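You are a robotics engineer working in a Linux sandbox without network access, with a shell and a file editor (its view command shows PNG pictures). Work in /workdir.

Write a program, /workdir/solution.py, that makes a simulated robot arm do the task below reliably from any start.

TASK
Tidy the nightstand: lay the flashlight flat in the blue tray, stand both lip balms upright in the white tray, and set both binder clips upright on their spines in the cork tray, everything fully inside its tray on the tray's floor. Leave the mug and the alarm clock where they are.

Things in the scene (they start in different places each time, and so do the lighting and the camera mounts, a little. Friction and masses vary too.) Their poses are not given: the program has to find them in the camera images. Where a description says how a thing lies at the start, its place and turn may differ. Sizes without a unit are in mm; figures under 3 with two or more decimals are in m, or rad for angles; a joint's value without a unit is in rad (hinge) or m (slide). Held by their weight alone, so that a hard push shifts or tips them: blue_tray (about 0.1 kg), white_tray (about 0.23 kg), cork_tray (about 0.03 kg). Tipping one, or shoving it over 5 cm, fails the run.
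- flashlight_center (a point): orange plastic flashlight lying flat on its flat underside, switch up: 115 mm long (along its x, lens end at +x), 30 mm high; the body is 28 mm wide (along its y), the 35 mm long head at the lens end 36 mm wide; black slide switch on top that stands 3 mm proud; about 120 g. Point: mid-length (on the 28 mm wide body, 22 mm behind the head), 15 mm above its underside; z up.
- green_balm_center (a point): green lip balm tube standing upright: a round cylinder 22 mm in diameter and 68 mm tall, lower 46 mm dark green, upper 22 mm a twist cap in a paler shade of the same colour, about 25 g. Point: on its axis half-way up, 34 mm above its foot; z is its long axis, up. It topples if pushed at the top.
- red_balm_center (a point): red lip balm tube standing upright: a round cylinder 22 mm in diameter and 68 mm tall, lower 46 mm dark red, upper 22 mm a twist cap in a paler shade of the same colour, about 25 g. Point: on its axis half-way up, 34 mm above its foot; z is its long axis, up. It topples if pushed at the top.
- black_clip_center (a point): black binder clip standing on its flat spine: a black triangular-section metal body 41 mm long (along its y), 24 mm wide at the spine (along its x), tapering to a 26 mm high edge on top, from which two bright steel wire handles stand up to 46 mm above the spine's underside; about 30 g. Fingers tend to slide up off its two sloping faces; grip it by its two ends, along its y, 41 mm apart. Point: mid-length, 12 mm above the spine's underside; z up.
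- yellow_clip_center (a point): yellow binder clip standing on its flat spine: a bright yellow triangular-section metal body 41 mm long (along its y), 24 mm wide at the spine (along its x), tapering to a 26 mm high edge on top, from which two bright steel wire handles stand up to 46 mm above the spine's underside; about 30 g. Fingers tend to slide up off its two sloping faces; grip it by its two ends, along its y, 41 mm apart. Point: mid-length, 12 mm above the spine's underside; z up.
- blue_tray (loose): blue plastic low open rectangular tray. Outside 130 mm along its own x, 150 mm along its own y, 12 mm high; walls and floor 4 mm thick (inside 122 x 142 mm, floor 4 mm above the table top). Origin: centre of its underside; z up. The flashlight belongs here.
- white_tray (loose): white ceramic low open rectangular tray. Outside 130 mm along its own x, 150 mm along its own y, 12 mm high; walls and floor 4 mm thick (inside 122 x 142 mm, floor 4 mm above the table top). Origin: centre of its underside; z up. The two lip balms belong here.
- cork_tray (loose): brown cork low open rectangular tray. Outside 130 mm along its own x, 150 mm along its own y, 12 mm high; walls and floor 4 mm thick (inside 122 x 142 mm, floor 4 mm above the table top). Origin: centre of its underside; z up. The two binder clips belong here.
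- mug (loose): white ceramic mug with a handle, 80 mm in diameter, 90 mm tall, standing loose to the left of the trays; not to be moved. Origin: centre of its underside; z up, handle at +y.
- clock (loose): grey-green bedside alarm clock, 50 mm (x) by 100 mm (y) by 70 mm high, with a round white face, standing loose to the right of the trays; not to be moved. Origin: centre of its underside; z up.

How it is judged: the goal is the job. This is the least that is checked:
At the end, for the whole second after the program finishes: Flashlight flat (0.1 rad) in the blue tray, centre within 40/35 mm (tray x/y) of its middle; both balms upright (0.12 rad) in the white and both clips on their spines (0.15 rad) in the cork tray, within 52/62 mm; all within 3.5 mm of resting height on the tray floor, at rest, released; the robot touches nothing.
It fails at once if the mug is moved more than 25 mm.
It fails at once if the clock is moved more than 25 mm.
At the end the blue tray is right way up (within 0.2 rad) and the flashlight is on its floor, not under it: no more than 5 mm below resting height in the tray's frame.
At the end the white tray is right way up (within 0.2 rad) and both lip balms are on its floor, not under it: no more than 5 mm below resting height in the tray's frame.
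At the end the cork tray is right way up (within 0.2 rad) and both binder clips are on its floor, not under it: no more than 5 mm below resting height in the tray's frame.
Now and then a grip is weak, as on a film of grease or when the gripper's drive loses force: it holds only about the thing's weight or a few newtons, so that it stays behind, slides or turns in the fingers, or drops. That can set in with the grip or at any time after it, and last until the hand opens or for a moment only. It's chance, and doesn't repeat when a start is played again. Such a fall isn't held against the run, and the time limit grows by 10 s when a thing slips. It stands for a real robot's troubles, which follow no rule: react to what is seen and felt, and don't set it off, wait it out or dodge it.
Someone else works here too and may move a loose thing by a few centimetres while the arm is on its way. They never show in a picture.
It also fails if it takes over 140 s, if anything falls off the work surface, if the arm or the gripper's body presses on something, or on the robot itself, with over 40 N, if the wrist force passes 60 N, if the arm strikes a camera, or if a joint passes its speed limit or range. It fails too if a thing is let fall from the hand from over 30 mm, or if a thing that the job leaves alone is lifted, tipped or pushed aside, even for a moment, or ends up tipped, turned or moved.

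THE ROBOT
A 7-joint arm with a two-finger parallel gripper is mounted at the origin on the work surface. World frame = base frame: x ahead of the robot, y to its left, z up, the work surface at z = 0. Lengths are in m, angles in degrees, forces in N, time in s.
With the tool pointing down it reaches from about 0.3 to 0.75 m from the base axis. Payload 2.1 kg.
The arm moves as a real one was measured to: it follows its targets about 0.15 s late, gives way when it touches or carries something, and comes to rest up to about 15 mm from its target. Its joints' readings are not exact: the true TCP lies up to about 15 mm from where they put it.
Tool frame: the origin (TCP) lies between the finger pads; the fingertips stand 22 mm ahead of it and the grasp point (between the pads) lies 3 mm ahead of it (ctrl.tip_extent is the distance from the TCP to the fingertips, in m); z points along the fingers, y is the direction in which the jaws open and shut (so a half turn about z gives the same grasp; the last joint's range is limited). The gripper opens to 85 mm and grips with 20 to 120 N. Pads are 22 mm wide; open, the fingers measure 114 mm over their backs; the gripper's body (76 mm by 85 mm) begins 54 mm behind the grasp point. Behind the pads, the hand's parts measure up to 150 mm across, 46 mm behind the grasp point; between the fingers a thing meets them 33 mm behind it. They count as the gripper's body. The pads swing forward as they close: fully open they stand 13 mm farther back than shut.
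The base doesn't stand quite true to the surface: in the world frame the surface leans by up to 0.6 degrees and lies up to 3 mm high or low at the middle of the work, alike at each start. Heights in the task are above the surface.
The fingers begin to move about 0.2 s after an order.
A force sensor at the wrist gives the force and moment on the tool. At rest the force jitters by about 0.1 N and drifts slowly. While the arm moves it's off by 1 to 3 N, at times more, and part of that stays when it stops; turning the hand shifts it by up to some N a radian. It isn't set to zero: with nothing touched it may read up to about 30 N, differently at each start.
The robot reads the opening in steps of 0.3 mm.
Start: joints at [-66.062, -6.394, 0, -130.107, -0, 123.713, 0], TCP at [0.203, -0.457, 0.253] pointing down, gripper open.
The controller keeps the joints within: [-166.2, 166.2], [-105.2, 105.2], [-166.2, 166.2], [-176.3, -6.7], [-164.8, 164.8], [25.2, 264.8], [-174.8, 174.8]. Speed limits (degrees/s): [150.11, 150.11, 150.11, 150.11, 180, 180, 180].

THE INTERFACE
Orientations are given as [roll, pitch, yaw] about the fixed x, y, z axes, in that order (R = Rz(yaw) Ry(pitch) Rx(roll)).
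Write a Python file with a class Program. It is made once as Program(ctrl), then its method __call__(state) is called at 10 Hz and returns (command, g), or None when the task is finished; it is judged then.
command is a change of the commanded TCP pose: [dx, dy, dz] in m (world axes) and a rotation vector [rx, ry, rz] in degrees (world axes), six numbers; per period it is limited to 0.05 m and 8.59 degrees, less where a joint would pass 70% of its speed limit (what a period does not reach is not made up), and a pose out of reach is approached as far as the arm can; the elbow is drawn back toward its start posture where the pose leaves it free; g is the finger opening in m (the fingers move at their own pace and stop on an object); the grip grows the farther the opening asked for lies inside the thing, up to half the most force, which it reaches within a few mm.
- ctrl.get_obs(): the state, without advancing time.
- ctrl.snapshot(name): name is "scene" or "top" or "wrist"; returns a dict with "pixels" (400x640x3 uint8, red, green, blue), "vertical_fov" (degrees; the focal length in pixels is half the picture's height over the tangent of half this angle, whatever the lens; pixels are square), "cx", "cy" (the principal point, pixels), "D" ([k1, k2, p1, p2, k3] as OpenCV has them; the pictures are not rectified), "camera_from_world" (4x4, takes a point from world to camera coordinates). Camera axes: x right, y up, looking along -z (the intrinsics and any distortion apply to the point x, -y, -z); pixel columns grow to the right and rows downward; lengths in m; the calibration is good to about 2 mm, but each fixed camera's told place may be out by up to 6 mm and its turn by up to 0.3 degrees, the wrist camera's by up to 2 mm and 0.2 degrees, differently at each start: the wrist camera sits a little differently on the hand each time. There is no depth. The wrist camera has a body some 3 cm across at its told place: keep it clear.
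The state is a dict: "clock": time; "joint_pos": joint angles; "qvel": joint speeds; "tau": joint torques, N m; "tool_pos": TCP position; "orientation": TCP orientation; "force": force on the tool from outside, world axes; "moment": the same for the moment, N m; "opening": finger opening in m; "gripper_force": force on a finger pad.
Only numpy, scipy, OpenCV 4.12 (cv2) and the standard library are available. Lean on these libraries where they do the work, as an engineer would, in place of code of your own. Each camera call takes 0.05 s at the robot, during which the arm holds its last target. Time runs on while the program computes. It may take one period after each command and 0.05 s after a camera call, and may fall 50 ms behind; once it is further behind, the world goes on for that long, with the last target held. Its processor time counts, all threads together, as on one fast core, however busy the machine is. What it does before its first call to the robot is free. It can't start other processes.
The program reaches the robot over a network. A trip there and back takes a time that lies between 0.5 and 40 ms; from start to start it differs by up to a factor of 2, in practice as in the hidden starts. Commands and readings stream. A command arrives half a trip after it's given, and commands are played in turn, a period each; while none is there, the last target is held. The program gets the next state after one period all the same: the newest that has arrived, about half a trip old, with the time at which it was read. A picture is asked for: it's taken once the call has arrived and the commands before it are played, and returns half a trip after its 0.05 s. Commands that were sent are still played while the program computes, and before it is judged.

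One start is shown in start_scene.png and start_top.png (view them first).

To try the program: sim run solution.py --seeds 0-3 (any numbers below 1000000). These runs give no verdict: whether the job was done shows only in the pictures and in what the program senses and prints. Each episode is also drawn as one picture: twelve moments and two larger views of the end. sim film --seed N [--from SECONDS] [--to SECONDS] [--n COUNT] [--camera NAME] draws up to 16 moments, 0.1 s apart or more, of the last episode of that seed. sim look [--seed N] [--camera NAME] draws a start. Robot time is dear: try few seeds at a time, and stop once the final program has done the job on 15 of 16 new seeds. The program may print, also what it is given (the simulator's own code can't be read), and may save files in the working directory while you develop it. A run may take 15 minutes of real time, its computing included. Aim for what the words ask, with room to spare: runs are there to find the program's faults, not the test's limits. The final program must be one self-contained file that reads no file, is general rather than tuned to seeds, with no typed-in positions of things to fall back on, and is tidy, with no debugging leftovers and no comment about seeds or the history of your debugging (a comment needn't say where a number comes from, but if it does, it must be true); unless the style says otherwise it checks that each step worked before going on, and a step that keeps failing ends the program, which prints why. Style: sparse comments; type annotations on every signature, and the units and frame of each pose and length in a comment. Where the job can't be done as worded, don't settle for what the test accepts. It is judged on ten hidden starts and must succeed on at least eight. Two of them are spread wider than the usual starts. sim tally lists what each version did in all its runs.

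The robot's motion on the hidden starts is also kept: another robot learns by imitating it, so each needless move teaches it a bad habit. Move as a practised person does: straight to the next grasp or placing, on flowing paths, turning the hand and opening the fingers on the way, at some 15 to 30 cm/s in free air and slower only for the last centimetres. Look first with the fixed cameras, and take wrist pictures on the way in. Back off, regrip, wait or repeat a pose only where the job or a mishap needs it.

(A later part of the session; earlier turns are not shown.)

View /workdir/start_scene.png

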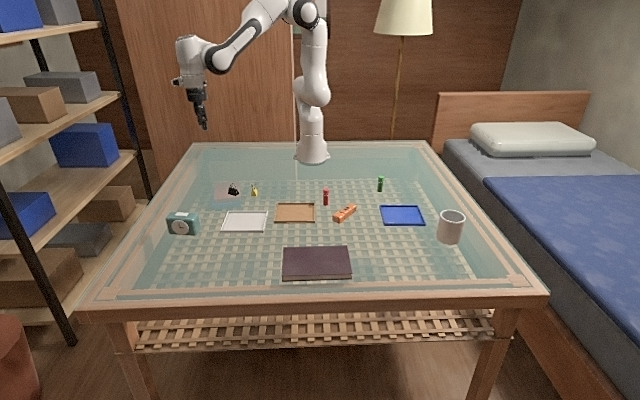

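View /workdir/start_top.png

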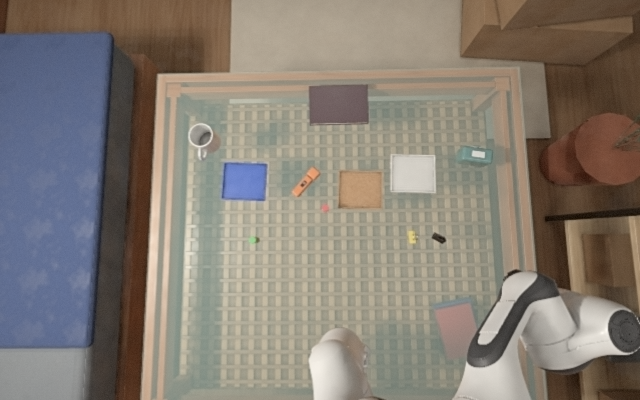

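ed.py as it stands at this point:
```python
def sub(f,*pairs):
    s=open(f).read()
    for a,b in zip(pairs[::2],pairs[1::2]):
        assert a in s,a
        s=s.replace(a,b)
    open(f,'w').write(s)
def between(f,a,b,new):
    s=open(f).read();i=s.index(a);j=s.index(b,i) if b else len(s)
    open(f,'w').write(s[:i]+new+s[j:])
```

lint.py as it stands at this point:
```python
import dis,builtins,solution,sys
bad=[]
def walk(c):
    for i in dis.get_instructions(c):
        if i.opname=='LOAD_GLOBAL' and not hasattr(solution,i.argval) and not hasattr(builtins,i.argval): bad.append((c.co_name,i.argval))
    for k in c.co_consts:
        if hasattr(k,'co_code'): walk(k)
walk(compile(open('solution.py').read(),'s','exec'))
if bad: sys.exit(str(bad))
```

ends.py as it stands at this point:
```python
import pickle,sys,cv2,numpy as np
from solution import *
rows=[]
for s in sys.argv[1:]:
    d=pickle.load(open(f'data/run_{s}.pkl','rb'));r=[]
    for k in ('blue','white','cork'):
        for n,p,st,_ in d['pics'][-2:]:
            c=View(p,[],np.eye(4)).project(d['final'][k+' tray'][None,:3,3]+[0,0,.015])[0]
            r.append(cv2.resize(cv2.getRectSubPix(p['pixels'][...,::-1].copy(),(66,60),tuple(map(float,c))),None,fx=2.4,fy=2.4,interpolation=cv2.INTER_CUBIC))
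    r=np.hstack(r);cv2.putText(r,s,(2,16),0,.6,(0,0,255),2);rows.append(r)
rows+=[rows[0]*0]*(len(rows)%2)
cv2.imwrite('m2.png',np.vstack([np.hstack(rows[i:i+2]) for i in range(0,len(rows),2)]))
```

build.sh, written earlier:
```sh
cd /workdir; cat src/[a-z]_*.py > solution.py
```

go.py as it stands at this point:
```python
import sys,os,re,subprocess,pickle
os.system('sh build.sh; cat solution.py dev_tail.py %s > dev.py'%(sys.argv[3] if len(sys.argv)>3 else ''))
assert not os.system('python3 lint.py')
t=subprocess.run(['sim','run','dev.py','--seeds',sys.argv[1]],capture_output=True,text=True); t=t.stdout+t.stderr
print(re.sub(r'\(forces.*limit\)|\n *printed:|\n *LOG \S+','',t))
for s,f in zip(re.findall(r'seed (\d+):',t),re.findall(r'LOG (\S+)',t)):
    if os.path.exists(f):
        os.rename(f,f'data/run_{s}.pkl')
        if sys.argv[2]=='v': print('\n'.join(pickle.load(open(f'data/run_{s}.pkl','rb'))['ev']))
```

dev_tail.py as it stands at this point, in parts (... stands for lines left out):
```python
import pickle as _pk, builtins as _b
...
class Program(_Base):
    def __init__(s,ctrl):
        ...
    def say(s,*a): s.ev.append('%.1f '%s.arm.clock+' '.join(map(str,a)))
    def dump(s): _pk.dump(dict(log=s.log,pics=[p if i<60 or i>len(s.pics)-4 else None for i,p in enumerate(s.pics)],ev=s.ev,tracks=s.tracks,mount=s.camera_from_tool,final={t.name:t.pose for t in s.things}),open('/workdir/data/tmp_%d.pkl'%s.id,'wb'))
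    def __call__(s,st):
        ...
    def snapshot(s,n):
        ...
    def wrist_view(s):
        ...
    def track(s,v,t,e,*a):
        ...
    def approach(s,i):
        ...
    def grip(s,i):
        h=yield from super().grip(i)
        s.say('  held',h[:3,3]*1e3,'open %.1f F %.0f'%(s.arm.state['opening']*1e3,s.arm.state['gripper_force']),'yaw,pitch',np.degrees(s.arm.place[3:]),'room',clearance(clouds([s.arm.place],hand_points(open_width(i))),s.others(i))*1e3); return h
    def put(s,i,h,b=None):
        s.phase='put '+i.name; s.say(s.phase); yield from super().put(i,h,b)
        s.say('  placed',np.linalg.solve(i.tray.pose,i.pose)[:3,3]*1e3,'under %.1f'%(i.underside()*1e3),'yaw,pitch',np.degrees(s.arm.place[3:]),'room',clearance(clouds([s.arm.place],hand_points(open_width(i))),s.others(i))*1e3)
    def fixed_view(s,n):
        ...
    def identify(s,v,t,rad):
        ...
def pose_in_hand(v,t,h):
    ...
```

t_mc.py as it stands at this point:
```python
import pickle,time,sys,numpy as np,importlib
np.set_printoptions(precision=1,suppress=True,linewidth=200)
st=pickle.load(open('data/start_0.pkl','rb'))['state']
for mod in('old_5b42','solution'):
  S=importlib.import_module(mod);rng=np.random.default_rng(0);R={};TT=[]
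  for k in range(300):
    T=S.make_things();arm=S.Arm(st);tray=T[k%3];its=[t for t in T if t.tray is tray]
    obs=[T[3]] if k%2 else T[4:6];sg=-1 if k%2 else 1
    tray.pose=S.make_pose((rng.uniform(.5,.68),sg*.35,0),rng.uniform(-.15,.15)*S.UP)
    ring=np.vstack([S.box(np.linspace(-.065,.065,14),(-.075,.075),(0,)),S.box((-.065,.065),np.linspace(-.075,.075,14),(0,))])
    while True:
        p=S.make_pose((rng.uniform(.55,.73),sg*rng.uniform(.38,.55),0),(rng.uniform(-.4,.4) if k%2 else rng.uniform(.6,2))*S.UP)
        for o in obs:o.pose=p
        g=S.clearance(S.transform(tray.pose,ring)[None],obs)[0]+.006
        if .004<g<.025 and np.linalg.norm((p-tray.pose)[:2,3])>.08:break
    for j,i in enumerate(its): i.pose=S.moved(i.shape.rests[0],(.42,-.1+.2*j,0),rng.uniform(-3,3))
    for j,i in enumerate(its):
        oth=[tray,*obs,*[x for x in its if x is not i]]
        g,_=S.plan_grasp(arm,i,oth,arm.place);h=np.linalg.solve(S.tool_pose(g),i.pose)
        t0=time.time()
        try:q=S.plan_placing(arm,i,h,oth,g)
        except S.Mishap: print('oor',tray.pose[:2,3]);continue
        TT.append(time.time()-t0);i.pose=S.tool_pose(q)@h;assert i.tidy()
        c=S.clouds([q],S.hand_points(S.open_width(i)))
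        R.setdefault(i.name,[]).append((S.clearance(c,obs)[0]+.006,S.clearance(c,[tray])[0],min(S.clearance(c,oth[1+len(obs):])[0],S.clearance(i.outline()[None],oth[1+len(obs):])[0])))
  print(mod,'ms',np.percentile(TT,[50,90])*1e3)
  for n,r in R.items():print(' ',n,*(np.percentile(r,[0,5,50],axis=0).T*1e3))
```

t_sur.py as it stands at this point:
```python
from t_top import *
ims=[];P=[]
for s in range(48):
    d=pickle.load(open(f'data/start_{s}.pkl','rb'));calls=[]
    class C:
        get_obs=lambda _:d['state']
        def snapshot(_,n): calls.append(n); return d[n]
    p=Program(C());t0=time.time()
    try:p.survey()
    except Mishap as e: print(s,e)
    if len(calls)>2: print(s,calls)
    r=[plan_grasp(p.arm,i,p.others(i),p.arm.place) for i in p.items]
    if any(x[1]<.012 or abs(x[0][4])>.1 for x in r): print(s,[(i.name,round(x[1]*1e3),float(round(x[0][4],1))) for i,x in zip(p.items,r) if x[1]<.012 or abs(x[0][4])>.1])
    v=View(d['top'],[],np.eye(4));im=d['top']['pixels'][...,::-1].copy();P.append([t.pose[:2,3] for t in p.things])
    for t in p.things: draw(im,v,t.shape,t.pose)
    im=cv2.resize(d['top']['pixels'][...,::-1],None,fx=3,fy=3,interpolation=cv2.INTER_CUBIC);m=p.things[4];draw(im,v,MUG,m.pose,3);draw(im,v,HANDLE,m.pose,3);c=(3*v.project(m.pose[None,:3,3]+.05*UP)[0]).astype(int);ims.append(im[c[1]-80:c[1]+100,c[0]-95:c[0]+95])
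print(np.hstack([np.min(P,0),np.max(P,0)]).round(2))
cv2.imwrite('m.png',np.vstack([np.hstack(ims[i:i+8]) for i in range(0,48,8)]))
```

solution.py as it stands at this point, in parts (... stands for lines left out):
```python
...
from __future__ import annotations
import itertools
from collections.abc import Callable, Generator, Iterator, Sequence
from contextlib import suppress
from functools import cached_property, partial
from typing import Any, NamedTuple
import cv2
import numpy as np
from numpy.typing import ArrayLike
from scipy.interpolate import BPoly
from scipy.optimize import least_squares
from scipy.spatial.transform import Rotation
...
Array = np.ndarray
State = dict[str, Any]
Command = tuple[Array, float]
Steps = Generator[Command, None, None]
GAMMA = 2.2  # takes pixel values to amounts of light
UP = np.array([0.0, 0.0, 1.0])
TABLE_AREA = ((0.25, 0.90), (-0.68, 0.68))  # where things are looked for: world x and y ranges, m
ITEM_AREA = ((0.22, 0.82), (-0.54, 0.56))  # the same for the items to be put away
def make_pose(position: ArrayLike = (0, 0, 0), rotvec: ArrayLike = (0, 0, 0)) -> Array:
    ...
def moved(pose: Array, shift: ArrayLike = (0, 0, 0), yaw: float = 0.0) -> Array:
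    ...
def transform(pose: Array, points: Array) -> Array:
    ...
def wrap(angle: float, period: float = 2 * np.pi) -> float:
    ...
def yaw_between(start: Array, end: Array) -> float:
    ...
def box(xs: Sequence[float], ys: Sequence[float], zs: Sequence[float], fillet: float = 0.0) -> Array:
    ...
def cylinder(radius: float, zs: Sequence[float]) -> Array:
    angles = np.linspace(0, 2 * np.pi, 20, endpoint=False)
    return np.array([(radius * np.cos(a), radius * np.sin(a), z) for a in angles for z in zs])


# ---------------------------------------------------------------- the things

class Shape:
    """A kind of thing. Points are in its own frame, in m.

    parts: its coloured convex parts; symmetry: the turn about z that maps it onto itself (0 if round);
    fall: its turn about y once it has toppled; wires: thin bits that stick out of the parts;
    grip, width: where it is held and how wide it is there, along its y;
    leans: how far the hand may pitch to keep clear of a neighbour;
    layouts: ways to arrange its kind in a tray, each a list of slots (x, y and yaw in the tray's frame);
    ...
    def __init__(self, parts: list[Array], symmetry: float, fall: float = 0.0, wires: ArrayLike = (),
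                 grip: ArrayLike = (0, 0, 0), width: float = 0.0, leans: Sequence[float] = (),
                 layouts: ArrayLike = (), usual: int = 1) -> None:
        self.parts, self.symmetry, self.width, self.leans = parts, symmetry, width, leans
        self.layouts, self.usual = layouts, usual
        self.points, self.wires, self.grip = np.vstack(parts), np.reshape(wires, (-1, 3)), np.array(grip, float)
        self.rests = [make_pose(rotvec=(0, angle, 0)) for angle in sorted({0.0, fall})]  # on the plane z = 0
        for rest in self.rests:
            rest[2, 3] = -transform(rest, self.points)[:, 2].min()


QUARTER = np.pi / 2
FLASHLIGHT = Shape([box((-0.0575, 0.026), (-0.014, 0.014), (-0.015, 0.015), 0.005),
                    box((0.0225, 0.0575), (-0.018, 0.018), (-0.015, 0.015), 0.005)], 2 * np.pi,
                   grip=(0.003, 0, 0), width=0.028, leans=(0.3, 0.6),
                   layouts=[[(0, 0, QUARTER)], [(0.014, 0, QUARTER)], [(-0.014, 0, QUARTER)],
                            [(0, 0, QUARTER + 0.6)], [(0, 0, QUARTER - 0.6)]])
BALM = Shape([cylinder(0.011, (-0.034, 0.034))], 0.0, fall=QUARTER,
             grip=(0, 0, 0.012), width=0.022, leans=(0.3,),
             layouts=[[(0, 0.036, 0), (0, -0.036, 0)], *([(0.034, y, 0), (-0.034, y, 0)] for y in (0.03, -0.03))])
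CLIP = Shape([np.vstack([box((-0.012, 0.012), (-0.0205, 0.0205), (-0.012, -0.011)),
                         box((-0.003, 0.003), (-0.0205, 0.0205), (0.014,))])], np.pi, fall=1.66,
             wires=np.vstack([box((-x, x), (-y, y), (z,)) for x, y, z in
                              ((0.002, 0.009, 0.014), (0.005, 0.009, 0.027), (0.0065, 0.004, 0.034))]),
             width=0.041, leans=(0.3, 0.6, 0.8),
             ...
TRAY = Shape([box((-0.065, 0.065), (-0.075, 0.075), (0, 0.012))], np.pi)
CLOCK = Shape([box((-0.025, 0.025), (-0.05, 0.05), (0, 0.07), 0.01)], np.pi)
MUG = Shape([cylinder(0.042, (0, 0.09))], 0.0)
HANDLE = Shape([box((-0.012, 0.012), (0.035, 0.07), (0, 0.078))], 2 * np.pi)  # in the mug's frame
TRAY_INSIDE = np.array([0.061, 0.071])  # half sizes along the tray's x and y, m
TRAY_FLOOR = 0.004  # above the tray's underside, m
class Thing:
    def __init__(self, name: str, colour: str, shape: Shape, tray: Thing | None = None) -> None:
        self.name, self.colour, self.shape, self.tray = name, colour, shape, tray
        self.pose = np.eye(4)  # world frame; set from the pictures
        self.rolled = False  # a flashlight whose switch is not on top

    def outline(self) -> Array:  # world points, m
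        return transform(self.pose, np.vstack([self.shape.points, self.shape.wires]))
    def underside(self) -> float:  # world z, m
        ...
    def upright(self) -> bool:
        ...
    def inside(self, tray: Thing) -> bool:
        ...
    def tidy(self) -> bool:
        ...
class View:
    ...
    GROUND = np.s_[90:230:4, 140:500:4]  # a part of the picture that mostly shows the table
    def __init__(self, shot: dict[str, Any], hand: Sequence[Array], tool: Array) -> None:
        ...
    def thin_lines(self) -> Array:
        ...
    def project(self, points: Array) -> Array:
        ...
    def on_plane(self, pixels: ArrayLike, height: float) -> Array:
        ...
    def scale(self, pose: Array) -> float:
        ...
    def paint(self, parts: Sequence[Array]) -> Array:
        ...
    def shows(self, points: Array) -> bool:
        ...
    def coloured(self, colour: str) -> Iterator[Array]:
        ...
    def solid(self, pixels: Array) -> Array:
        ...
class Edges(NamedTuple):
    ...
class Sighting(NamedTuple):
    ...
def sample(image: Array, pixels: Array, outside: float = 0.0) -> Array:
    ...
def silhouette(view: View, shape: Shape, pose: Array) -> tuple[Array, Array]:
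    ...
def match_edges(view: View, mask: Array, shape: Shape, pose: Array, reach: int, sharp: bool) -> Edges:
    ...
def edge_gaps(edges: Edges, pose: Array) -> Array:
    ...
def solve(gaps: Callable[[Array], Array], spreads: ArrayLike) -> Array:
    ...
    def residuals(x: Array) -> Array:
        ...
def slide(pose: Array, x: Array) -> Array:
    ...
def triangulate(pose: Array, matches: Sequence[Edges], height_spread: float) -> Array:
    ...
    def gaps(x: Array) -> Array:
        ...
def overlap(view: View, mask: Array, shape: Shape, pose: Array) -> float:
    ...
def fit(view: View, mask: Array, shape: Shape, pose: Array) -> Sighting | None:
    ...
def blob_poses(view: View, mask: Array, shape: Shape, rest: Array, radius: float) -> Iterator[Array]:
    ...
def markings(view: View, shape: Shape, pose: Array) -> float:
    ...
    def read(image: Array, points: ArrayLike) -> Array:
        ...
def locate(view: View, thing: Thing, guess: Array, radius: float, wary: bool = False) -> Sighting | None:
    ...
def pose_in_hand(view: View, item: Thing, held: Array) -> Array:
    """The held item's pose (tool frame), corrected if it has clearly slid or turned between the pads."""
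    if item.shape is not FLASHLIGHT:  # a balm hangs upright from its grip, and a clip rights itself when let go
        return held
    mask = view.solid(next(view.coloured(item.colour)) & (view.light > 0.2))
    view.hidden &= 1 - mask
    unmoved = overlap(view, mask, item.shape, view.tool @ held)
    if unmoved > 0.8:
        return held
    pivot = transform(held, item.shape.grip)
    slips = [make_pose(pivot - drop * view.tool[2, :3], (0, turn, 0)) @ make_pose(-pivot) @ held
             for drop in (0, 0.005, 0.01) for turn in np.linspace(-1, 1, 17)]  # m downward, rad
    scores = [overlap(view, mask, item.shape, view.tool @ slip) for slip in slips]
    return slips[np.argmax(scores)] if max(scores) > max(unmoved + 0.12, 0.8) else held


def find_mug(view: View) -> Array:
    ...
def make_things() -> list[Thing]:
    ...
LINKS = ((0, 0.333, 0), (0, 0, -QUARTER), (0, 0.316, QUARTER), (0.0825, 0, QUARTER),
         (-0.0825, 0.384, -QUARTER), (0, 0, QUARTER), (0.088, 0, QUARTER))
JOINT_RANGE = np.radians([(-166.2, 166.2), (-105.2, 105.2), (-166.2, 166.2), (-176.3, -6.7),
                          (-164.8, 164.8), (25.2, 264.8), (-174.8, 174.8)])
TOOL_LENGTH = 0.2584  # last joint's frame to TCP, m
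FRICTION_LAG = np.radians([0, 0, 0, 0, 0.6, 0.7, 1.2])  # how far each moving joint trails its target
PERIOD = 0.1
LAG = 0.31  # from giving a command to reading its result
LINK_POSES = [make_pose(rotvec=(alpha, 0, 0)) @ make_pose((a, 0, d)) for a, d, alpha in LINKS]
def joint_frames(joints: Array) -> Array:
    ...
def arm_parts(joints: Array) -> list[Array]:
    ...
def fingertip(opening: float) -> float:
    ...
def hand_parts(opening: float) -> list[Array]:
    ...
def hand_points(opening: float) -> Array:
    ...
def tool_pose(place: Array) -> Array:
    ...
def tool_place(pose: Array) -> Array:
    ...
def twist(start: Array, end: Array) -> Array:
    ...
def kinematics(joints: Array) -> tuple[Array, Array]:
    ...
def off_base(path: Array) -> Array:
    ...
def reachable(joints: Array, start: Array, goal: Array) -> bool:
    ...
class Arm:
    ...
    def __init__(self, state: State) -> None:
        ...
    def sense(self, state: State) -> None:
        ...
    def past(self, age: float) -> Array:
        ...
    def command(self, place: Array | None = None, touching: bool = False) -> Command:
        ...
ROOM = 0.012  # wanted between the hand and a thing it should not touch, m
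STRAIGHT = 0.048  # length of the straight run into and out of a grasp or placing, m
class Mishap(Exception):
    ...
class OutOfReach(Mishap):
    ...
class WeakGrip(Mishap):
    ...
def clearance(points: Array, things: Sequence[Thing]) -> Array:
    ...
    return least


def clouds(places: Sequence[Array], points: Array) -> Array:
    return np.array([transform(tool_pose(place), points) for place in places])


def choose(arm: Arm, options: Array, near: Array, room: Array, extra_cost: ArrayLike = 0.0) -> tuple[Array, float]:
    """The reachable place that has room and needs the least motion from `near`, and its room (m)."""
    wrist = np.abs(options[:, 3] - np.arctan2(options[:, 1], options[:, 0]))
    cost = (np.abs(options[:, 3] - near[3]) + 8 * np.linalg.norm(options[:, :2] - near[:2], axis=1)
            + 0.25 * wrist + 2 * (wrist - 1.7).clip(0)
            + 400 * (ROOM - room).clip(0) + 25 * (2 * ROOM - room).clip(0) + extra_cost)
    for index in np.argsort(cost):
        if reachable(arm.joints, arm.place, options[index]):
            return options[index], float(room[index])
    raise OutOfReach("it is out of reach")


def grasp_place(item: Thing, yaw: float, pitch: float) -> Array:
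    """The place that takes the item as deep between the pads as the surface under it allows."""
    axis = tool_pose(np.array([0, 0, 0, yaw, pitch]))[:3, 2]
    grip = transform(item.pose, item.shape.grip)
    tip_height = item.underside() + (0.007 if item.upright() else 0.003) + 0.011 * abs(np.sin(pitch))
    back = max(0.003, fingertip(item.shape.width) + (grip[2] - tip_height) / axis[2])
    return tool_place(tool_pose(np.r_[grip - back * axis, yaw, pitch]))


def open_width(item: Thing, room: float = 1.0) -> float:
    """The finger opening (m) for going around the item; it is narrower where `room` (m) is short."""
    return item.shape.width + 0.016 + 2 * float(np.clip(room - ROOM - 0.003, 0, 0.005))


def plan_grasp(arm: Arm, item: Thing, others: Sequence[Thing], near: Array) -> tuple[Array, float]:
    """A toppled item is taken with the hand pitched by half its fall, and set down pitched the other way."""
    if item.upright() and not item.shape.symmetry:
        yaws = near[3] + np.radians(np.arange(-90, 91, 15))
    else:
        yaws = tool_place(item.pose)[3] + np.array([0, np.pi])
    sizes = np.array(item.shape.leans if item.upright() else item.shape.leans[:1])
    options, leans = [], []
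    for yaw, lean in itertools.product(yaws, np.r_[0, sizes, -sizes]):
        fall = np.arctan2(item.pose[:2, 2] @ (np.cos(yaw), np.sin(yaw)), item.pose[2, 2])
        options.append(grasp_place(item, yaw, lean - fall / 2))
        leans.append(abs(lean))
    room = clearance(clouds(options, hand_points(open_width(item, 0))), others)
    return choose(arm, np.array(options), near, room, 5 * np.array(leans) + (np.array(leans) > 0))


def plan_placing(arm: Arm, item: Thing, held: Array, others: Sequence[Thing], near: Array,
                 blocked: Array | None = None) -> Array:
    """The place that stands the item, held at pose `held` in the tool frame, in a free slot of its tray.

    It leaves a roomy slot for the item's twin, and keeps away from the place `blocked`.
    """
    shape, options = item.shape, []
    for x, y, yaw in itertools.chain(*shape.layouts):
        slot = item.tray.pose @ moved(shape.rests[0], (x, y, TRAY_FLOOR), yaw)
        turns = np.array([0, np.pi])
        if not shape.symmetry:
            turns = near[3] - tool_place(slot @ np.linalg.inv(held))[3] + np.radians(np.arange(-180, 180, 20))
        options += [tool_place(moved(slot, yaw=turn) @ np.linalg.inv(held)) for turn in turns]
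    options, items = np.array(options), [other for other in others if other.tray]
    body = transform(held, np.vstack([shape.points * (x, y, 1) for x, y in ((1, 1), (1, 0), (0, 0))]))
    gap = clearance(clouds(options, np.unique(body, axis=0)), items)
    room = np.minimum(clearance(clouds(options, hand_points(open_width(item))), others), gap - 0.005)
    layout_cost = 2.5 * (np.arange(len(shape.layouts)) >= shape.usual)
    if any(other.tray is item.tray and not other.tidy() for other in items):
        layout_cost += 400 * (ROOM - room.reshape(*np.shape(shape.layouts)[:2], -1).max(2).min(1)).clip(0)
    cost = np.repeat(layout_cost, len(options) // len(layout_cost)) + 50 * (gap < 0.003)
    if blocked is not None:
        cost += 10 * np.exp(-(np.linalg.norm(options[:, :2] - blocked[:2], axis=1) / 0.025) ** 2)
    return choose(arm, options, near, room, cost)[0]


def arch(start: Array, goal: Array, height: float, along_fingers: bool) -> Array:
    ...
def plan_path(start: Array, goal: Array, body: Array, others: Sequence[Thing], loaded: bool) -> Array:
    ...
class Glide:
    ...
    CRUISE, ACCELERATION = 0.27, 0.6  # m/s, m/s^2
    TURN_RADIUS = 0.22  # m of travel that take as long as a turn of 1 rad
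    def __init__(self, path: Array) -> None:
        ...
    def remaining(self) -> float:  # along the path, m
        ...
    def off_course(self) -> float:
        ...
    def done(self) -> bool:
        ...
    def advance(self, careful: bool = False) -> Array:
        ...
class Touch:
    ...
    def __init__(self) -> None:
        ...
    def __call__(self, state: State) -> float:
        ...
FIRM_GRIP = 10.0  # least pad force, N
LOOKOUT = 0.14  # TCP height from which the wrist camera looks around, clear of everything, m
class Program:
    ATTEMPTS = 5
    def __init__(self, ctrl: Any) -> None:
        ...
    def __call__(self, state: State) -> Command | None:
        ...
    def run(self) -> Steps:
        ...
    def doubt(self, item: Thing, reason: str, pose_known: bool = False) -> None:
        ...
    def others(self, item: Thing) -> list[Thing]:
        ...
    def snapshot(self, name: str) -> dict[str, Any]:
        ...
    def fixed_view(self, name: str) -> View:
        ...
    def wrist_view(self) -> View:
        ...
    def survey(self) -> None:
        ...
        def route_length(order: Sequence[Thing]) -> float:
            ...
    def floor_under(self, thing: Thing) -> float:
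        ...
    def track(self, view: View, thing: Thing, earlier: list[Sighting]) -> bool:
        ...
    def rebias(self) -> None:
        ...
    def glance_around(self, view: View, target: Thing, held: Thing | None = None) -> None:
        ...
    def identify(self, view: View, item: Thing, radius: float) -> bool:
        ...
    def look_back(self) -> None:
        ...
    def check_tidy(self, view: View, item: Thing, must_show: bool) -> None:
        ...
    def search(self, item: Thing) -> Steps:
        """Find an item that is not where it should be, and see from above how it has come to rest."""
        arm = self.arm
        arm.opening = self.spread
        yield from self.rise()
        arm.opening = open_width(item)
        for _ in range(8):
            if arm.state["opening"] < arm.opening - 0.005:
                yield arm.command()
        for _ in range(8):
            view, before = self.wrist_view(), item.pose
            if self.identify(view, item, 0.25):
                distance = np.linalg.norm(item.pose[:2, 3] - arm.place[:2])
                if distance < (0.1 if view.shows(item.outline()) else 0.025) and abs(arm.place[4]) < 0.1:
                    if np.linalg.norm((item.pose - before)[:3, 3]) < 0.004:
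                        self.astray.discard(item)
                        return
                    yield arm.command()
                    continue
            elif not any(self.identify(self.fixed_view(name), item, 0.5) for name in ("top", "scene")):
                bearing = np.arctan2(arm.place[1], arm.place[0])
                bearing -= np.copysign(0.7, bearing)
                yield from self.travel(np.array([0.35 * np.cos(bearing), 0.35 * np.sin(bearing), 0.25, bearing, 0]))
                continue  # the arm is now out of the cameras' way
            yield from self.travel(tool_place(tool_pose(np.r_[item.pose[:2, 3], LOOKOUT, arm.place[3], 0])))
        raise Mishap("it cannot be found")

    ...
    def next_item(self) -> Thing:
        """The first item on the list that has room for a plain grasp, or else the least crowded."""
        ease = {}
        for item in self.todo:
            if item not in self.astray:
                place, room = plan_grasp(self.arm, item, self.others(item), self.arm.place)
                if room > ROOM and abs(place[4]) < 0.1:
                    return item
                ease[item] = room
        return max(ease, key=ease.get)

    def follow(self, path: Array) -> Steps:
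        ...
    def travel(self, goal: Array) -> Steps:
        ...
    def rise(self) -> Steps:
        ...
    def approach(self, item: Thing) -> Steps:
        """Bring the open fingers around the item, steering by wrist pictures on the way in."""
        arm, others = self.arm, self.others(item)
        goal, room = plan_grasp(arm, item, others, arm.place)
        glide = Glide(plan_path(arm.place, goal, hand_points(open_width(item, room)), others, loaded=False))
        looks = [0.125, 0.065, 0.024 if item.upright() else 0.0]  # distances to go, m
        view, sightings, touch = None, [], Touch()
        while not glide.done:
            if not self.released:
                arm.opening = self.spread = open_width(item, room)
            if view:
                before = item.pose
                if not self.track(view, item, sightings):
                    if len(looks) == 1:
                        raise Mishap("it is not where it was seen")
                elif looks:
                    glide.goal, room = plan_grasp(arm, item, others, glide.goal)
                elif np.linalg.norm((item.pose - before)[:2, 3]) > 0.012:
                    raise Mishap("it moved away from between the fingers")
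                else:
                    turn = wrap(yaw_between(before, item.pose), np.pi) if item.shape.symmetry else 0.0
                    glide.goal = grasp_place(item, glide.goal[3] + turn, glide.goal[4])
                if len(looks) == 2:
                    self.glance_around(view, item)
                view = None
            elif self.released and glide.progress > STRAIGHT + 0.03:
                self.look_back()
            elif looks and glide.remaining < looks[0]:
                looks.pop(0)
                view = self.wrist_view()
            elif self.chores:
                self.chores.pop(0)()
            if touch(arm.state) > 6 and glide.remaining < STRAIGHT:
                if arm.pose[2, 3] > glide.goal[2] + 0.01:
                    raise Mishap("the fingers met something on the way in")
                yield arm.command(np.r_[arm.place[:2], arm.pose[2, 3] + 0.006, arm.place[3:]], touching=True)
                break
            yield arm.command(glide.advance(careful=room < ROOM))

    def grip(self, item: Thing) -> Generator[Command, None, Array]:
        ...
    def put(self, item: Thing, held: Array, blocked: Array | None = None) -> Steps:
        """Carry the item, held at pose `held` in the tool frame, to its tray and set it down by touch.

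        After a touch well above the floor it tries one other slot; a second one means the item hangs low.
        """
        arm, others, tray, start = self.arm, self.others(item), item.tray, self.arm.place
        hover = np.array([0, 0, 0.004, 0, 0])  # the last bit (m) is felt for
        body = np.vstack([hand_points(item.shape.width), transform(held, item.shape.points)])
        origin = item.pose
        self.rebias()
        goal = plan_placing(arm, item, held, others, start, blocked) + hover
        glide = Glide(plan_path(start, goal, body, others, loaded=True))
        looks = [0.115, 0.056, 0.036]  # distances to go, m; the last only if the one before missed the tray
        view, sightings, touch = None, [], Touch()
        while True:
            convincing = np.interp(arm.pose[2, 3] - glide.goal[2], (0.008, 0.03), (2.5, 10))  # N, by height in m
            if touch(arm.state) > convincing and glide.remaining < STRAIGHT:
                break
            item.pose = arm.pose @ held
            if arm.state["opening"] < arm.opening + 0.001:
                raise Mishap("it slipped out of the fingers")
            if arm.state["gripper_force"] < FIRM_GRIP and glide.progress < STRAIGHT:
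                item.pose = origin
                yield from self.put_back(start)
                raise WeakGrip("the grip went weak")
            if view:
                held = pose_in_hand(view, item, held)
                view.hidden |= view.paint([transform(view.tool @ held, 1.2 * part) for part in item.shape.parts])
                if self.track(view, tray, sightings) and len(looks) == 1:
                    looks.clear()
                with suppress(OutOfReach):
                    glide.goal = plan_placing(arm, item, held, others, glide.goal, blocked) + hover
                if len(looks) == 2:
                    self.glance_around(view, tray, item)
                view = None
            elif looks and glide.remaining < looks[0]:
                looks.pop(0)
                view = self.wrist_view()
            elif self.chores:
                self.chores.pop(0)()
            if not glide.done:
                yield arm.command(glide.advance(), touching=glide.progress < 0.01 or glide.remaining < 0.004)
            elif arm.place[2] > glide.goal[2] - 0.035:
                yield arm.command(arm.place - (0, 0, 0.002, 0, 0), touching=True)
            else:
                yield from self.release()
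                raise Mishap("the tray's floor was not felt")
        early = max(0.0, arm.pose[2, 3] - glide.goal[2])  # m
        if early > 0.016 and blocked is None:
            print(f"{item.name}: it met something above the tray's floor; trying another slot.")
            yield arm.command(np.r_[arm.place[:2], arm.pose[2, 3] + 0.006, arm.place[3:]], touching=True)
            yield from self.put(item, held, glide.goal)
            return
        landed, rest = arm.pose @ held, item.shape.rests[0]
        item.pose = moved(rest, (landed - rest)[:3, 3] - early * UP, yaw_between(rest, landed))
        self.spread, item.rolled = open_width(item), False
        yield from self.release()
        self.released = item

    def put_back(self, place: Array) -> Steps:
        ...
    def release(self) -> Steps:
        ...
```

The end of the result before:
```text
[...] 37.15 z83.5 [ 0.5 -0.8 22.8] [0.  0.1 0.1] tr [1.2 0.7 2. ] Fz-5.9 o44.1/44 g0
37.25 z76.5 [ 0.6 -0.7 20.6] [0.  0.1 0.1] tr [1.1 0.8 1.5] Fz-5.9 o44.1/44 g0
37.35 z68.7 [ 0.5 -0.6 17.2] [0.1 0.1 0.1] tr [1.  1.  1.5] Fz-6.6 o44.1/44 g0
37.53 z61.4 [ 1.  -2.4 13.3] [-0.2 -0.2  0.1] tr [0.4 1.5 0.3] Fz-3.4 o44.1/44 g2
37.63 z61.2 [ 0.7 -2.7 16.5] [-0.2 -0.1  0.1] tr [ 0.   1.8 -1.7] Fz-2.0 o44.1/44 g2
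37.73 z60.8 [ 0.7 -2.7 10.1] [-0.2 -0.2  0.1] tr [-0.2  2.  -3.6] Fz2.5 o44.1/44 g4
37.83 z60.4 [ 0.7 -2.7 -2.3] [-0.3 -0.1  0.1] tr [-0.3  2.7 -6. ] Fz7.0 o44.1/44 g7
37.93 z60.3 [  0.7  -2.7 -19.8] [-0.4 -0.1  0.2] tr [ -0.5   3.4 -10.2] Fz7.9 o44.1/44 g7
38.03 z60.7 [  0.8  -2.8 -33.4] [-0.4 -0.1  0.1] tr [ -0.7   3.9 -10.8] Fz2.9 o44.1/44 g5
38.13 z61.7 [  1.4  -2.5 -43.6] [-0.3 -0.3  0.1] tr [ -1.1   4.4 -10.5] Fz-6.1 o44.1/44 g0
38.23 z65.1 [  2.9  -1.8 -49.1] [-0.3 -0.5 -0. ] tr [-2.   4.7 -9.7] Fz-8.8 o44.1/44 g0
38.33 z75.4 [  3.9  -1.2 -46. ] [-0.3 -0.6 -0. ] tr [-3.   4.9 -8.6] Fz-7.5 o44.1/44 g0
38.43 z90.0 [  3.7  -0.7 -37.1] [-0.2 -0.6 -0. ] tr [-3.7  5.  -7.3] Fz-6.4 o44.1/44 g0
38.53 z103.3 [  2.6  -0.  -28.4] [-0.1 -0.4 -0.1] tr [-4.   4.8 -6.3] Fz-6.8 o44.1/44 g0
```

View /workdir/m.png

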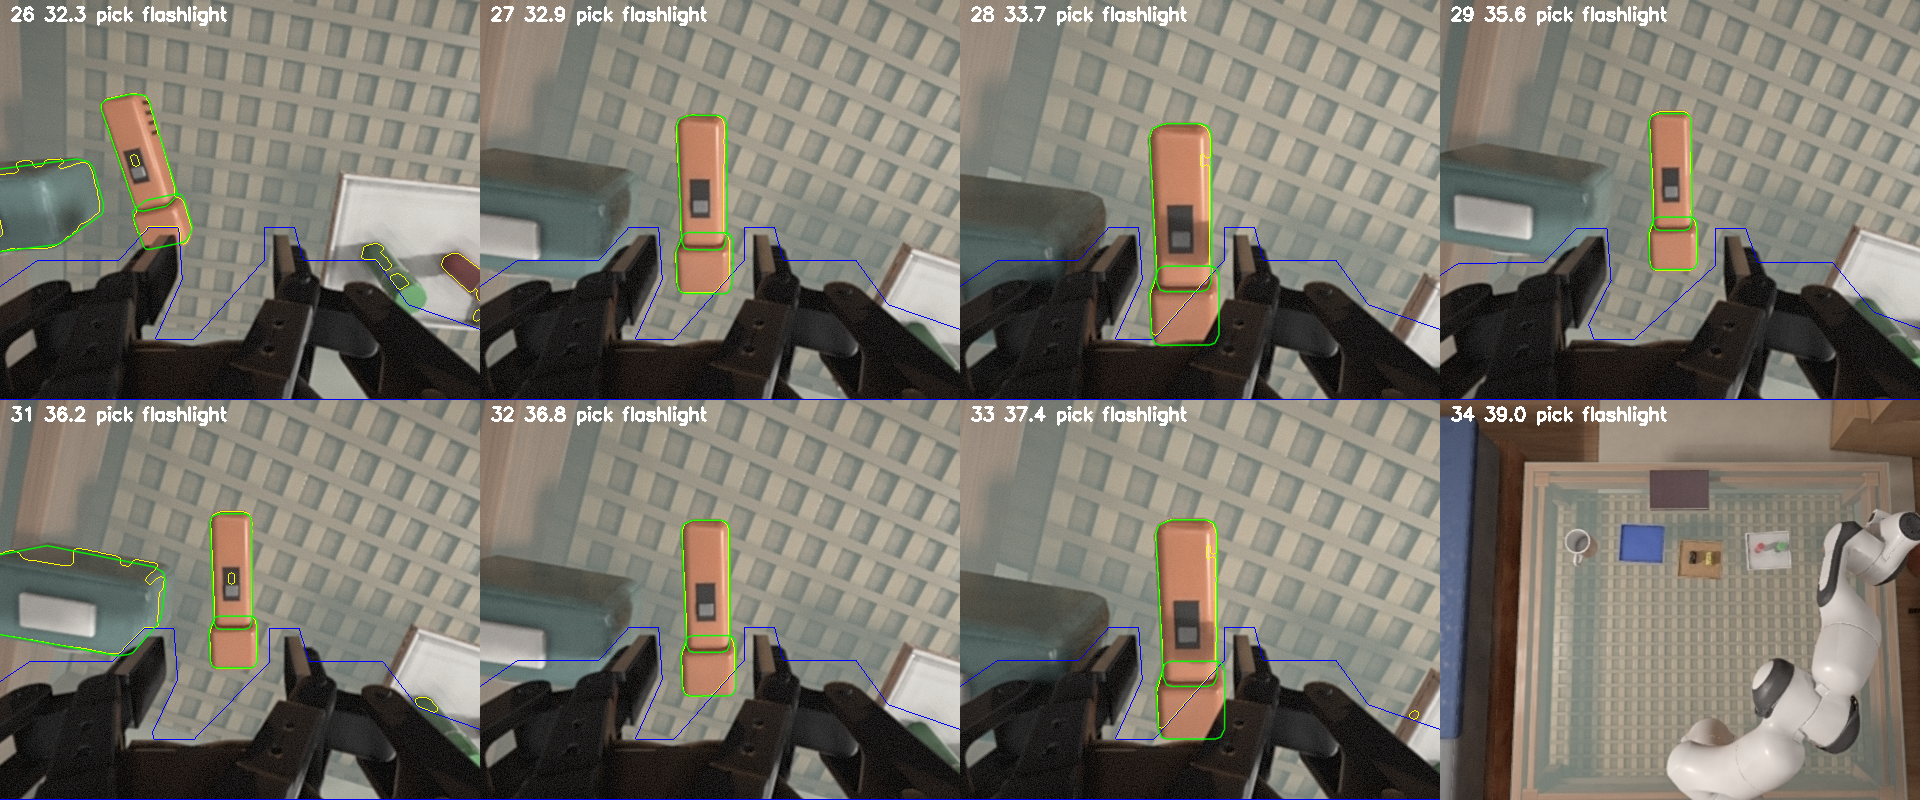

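```bash
cd /workdir; cp solution.py old_f253.py; python3 - <<'E'
from ed import *
sub('src/a_vision.py',
'''class Shape:
''','''class Hold(NamedTuple):
    point: Sequence[float]  # between the pads, in the thing's frame, m
    width: float  # there, along the thing's y, m


class Shape:
''',
"    grip, width: where it is held and how wide it is there, along its y;\n","    holds: where it may be gripped; the first is preferred;\n",
"grip: ArrayLike = (0, 0, 0), width: float = 0.0, leans","holds: Sequence[Hold] = (), leans",
"self.parts, self.symmetry, self.width, self.leans = parts, symmetry, width, leans","self.parts, self.symmetry, self.holds, self.leans = parts, symmetry, holds, leans",
"self.points, self.wires, self.grip = np.vstack(parts), np.reshape(wires, (-1, 3)), np.array(grip, float)","self.points, self.wires = np.vstack(parts), np.reshape(wires, (-1, 3))",
"grip=(0.003, 0, 0), width=0.028, leans=(0.3, 0.6),","""holds=[*(Hold((x, 0, 0), 0.028) for x in (0.003, -0.02, -0.042)), Hold((0.04, 0, 0), 0.036)],
                   leans=(0.3, 0.6),""",
"grip=(0, 0, 0.012), width=0.022,","holds=[Hold((0, 0, 0.012), 0.022)],",
"width=0.041,","holds=[Hold((0, 0, 0), 0.041)],",
"""        self.rolled = False  # a flashlight whose switch is not on top
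""","""        self.rolled = False  # a flashlight whose switch is not on top
        self.hold = next(iter(shape.holds), None)
        self.berth = 0.0  # extra room wanted around it once the hand has met something there, m
""",
"pivot = transform(held, item.shape.grip)","pivot = transform(held, np.array(item.hold.point))")
sub('src/c_plan.py',
'''extra_cost: ArrayLike = 0.0) -> tuple[Array, float]:
    """The reachable place that has room and needs the least motion from `near`, and its room (m)."""''',
'''extra_cost: Array) -> int:
    """The index of the reachable place that has room (m) and needs the least motion from `near`."""''',
"return options[index], float(room[index])","return int(index)",
"def grasp_place(item: Thing, yaw","def grasp_place(item: Thing, hold: Hold, yaw",
"transform(item.pose, item.shape.grip)","transform(item.pose, np.array(hold.point))",
"fingertip(item.shape.width)","fingertip(hold.width)",
"def open_width(item: Thing,","def open_width(hold: Hold,",
"going around the item;","going around an item;",
"return item.shape.width + 0.016","return hold.width + 0.016",
"hand_points(open_width(item))","hand_points(open_width(item.hold))",
"return choose(arm, options, near, room, cost)[0]","return options[choose(arm, options, near, room, cost)]")
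between('src/c_plan.py','def plan_grasp','def plan_placing','''def plan_grasp(arm: Arm, item: Thing, others: Sequence[Thing], near: Array) -> tuple[Array, Hold, float]:
    """The place at which to grip the item, the hold it takes, and the room (m) around the hand there.

    A toppled item is taken with the hand pitched by half its fall, and set down pitched the other way.
    """
    if item.upright() and not item.shape.symmetry:
        yaws = near[3] + np.radians(np.arange(-90, 91, 15))
    else:
        yaws = tool_place(item.pose)[3] + np.array([0, np.pi])
    sizes = np.array(item.shape.leans if item.upright() else item.shape.leans[:1])
    options, holds, hands, costs = [], [], [], []
    for hold in item.shape.holds:
        hand = hand_points(open_width(hold, 0))
        off_balance = 0.0 if hold is item.shape.holds[0] else 0.8 + 20 * abs(hold.point[0])
        for yaw, lean in itertools.product(yaws, np.r_[0, sizes, -sizes]):
            fall = np.arctan2(item.pose[:2, 2] @ (np.cos(yaw), np.sin(yaw)), item.pose[2, 2])
            options.append(grasp_place(item, hold, yaw, lean - fall / 2))
            holds.append(hold)
            hands.append(transform(tool_pose(options[-1]), hand))
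            costs.append(5 * abs(lean) + bool(lean) + off_balance)
    room = clearance(np.array(hands), others) - item.berth
    best = choose(arm, np.array(options), near, room, np.array(costs))
    return options[best], holds[best], float(room[best])


''')
sub('src/d_task.py',
"arm.opening = open_width(item)\n","arm.opening = open_width(item.hold)\n",
"place, room = plan_grasp(self.arm","place, hold, room = plan_grasp(self.arm",
"if room > ROOM and abs(place[4]) < 0.1:","if room > ROOM and abs(place[4]) < 0.1 and hold is item.shape.holds[0]:",
"goal, room = plan_grasp(arm","goal, item.hold, room = plan_grasp(arm",
"open_width(item, room)","open_width(item.hold, room)",
"grasp_place(item, glide","grasp_place(item, item.hold, glide",
"""                    raise Mishap("the fingers met""","""                    item.berth += 0.006
                    raise Mishap("the fingers met""",
"item.shape.width","item.hold.width",
"open_width(item), False","open_width(item.hold), False")
sub('dev_tail.py','open_width(i)','open_width(i.hold)')
E
sh build.sh; python3 lint.py; awk 'length>120{print FNR}' solution.py; grep -n "open_width\|\.width\|\.grip\b\|plan_grasp\|grasp_place" solution.py
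cat > t_mc2.py <<'E'
import pickle,time,sys,numpy as np,importlib,collections
np.set_printoptions(precision=2,suppress=True,linewidth=200)
st=pickle.load(open('data/start_0.pkl','rb'))['state']
for mod in('old_f253','solution'):
  S=importlib.import_module(mod);rng=np.random.default_rng(0);R={};TT=[]
  d=pickle.load(open('data/run_218.pkl','rb'));T={t.name:t for t in S.make_things()}
  for n,p in d['final'].items(): T[n].pose=p
  arm=S.Arm([l[0] for l in d['log'] if l[4]=='pick flashlight'][0]);f=T.pop('flashlight')
  print(S.plan_grasp(arm,f,list(T.values()),arm.place),'gap',S.clearance(S.transform(f.pose,S.box(np.linspace(-.057,.057,9),(-.014,.014),(0,)))[None],[T['clock']])*1e3+6, 'centres',np.linalg.norm((f.pose-T['clock'].pose)[:2,3]))
  for k in range(600):
    T=S.make_things();arm=S.Arm(st);i=T[(6,7,9)[k%3]]
    obs=[T[3]] if k%2 else T[4:6];sg=-1 if k%2 else 1
    while True:
        i.pose=S.moved(i.shape.rests[0],(rng.uniform(.45,.6),sg*rng.uniform(.33,.45),0),rng.uniform(-3,3))
        p=S.make_pose((rng.uniform(.55,.73),sg*rng.uniform(.4,.55),0),(rng.uniform(-.4,.4) if k%2 else rng.uniform(.6,2))*S.UP)
        for o in obs:o.pose=p
        o=i.outline();g=S.clearance(np.vstack([o,(o+o[::-1])/2])[None],obs)[0]+.006
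        if .02<g<.04:break
    t0=time.time()
    try:r=S.plan_grasp(arm,i,obs,arm.place)
    except S.Mishap: print('oor',i.pose[:2,3]);continue
    TT.append(time.time()-t0);R.setdefault((i.name,obs[0].name),[]).append(r[-1]+.006)
  print(mod,'ms',np.percentile(TT,[50,90,100])*1e3)
  for n,r in sorted(R.items()):print(' ',n,np.percentile(r,[0,5,20,50],axis=0).T*1e3)
E
python3 t_mc2.py
```

```text
704:def grasp_place(item: Thing, hold: Hold, yaw: float, pitch: float) -> Array:
709:    back = max(0.003, fingertip(hold.width) + (grip[2] - tip_height) / axis[2])
713:def open_width(hold: Hold, room: float = 1.0) -> float:
715:    return hold.width + 0.016 + 2 * float(np.clip(room - ROOM - 0.003, 0, 0.005))
718:def plan_grasp(arm: Arm, item: Thing, others: Sequence[Thing], near: Array) -> tuple[Array, Hold, float]:
730:        hand = hand_points(open_width(hold, 0))
734:            options.append(grasp_place(item, hold, yaw, lean - fall / 2))
759:    room = np.minimum(clearance(clouds(options, hand_points(open_width(item.hold))), others), gap - 0.005)
900:                    held = yield from self.grip(item)
1064:        arm.opening = open_width(item.hold)
1093:                place, hold, room = plan_grasp(self.arm, item, self.others(item), self.arm.place)
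1123:        goal, item.hold, room = plan_grasp(arm, item, others, arm.place)
1124:        glide = Glide(plan_path(arm.place, goal, hand_points(open_width(item.hold, room)), others, loaded=False))
1129:                arm.opening = self.spread = open_width(item.hold, room)
1136:                    glide.goal, item.hold, room = plan_grasp(arm, item, others, glide.goal)
1141:                    glide.goal = grasp_place(item, item.hold, glide.goal[3] + turn, glide.goal[4])
1162:        arm, width = self.arm, item.hold.width
1193:        body = np.vstack([hand_points(item.hold.width), transform(held, item.shape.points)])
1241:        self.spread, item.rolled = open_width(item.hold), False
(array([ 0.6 , -0.44,  0.04,  0.38,  0.  ]), -0.007036193122431105) gap [38.84] centres 0.10672619004067206
old_f253 ms [12.76 19.63 47.46]
  ('black clip', 'clock') [-15.11  -4.41   8.92  19.31]
  ('black clip', 'mug') [-19.46  -8.13   1.81  13.31]
  ('flashlight', 'clock') [-19.66  -6.37   7.02  26.49]
  ('flashlight', 'mug') [-24.93 -13.01   4.14  22.66]
  ('green balm', 'clock') [ 7.88 11.8  16.22 19.41]
  ('green balm', 'mug') [ 4.81  9.87 16.35 18.82]
(array([ 0.55, -0.46,  0.04,  0.38,  0.3 ]), Hold(point=(-0.042, 0, 0), width=0.028), 0.016116601953327855) gap [38.84] centres 0.10672619004067206
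solution ms [12.06 19.28 33.56]
  ('black clip', 'clock') [-15.11  -4.41   8.92  19.31]
  ('black clip', 'mug') [-19.46  -8.13   1.81  13.31]
  ('flashlight', 'clock') [-1.22 12.93 20.11 30.73]
  ('flashlight', 'mug') [-10.6    1.97  18.06  28.8 ]
  ('green balm', 'clock') [ 7.88 11.8  16.22 19.41]
  ('green balm', 'mug') [ 4.81  9.87 16.35 18.82]
```

```bash
cd /workdir; python3 go.py 218 v | sed -n '1,6p;/pick flashlight/,$p'; sim film --seed 218 --from 32 --to 42 --n 12 --camera wrist; sed -i 's/x\[1\]/x[2]/g; s/float(round(x\[0\]\[4\],1)))/float(round(x[0][4],1)),x[1].point[0])/; s/abs(x\[0\]\[4\])>.1/abs(x[0][4])>.1 or abs(x[1].point[0])>.01/g' t_sur.py; python3 t_sur.py | head -20
```

```text
seed 218: ran (42.89 s, 0.27 s of it while the program computed)
  peaks : {'wrist_N': 7.52, 'joint_speed': 0.56}; upsets: ['flashlight was moved 30 mm at 2.2 s']
    flashlight: the grip went weak (try 1 of 5).
    Everything is in its tray.
seed 218 drawn, picture: /workdir/pics/film_119_218.png
1 run
28.7 pick flashlight
29.4   track 25 green balm 0.91 n1 [ 0.5  0.7 -0. ] dyaw -0.2 under 10.3 tcpz 96
29.5   track 25 red balm 0.83 n1 [-1.5  0.3 -0.2] dyaw -1.8 under 7.8 tcpz 96
31.0   track 26 flashlight 0.96 n1 [  7.9 -22.    0. ] dyaw -0.2 under 1.2 tcpz 152
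31.1   track 26 clock 0.88 n1 [-2.8 -0.1  0. ] dyaw 3.2 under 1.2 tcpz 152
31.4   track 27 flashlight 0.95 n2 [-2.8  3.9  1.3] dyaw 0.1 under 2.5 tcpz 110
32.1   track 28 flashlight 0.87 n3 [0.7 0.6 1. ] dyaw -0.0 under 3.5 tcpz 64
33.4   held [39.6  0.  29.7] open 27.1 F 65 yaw,pitch [21.8 17.2] room [8.3]
33.4 put flashlight
34.9   held [39.2  0.  28.4] open 27.1 F 64 yaw,pitch [21.8 17.2] room [8.3]
34.9 put flashlight
37.7   hold 29 
37.7   track 29 blue tray 0.85 n1 [-1.7  1.   0. ] dyaw 0.8 under 2.9 tcpz 141
38.1   hold 30 
38.1   track 30 blue tray 0.95 n2 [ 0.4 -0.7 -3.5] dyaw -0.3 under -0.6 tcpz 117
39.9   placed [ 0.2 -1.7 16.3] under 0.7 yaw,pitch [86.9 17.1] room [14.2]
41.4   track 31 flashlight 0.95 n1 [ 1.6 -0.2 -0. ] dyaw -0.6 under 0.7 tcpz 135
picture: /workdir/pics/part_4_218.png
2 [('black clip', 12, 0.0, 0)]
8 [('red balm', 11, 0.0, 0), ('yellow clip', 17, -0.3, 0)]
10 [('yellow clip', 18, -0.3, 0)]
14 [('flashlight', 11, 0.0, 0.003), ('black clip', 11, 0.0, 0)]
15 [('flashlight', 25, 0.0, -0.042)]
18 [('yellow clip', 5, 0.0, 0)]
19 [('flashlight', 11, 0.0, 0.003), ('yellow clip', 15, -0.3, 0)]
20 [('flashlight', 30, 0.0, 0.04)]
23 [('black clip', 11, 0.0, 0), ('yellow clip', 13, 0.3, 0)]
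25 [('flashlight', 24, 0.0, -0.042), ('red balm', 12, 0.0, 0), ('yellow clip', 11, 0.0, 0)]
27 [('black clip', 22, 0.3, 0)]
28 [('black clip', 0, 0.0, 0)]
31 [('black clip', 11, 0.0, 0)]
44 [('flashlight', 8, 0.0, 0.04), ('black clip', 11, 0.0, 0)]
45 [('yellow clip', 15, -0.3, 0)]
[[ 0.51 -0.34  0.7   0.35]
 [ 0.48 -0.35  0.71  0.36]
 [ 0.49 -0.36  0.69  0.37]
 [ 0.55 -0.58  0.75 -0.41]
 [ 0.56  0.4   0.71  0.52]
```

View /workdir/pics/part_4_218.png

```bash
cd /workdir; cat > head.py <<'E'
FLASHLIGHT.holds=FLASHLIGHT.holds[3:]
_sv=Program.survey
def _s(s): _sv(s); s.todo=[i for i in s.todo if i.shape is FLASHLIGHT]
Program.survey=_s
E
python3 go.py 20 v head.py; python3 ends.py 20
```

View /workdir/m2.png

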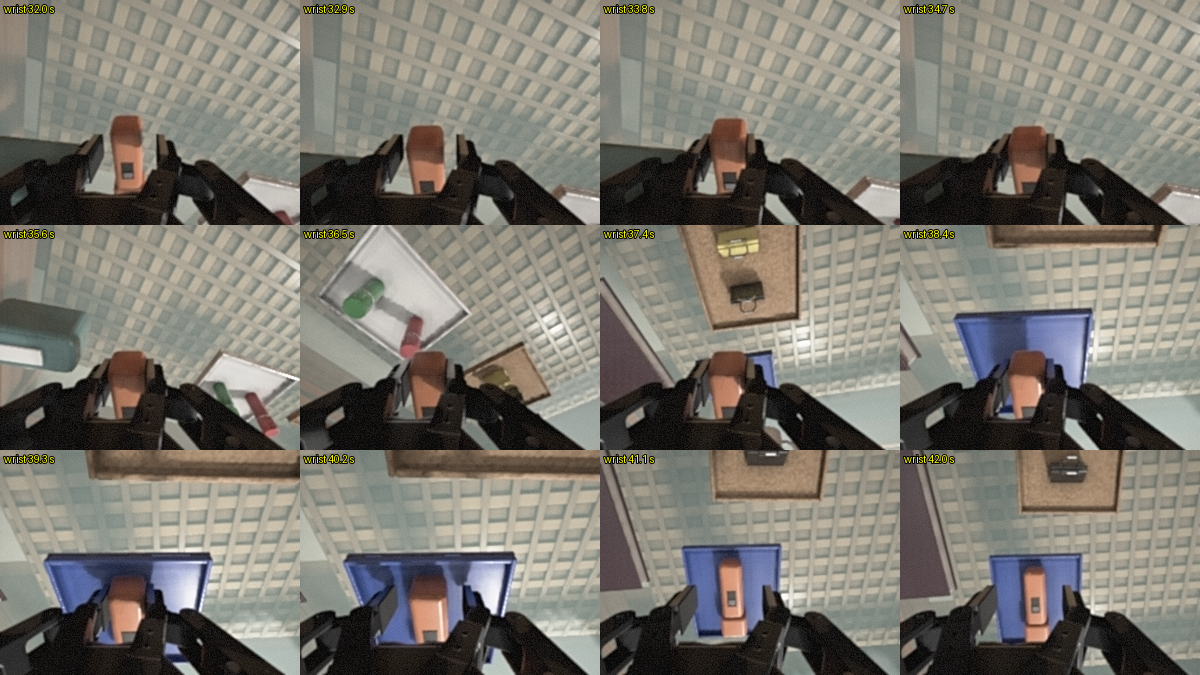

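```text
seed 20: ran (10.31 s, 0.17 s of it while the program computed)
  peaks : {'wrist_N': 6.1, 'joint_speed': 0.34}; upsets: ['flashlight was moved 26 mm at 1.0 s']
    Everything is in its tray.
seed 20 drawn, picture: /workdir/pics/film_120_20.png
1 run

0.2 pick flashlight
1.7   track 2 flashlight 0.95 n1 [-28.   17.9   0.1] dyaw 2.0 under 0.0 tcpz 163
1.8   track 2 clock False [0. 0. 0.] dyaw 0.0 under 0.0 tcpz 163
1.9   track 2 red balm 0.91 n1 [ 22.5 -17.    0. ] dyaw 3.3 under 0.0 tcpz 163
2.2   track 3 flashlight 0.97 n2 [1.1 0.3 1.5] dyaw 0.1 under 1.5 tcpz 94
2.7   track 4 flashlight 0.94 n3 [2.3 1.2 1.6] dyaw -0.0 under 3.1 tcpz 65
3.9   held [37.7  0.  14.3] open 35.3 F 62 yaw,pitch [-68.9   0. ] room [15.4]
3.9 put flashlight
5.2   hold 5 
5.2   track 5 blue tray 0.99 n1 [ 16.  -12.1   0. ] dyaw 1.0 under 3.1 tcpz 136
5.7   hold 6 
5.7   track 6 blue tray 0.97 n2 [1.8 0.5 1.4] dyaw -0.3 under 4.5 tcpz 107
7.4   placed [ 1.4 -1.1 17. ] under 6.5 yaw,pitch [-87.6   0.6] room [16.1]
8.8   track 7 flashlight 0.96 n1 [ 0.  -3.4 -0.3] dyaw 1.2 under 6.2 tcpz 134
```

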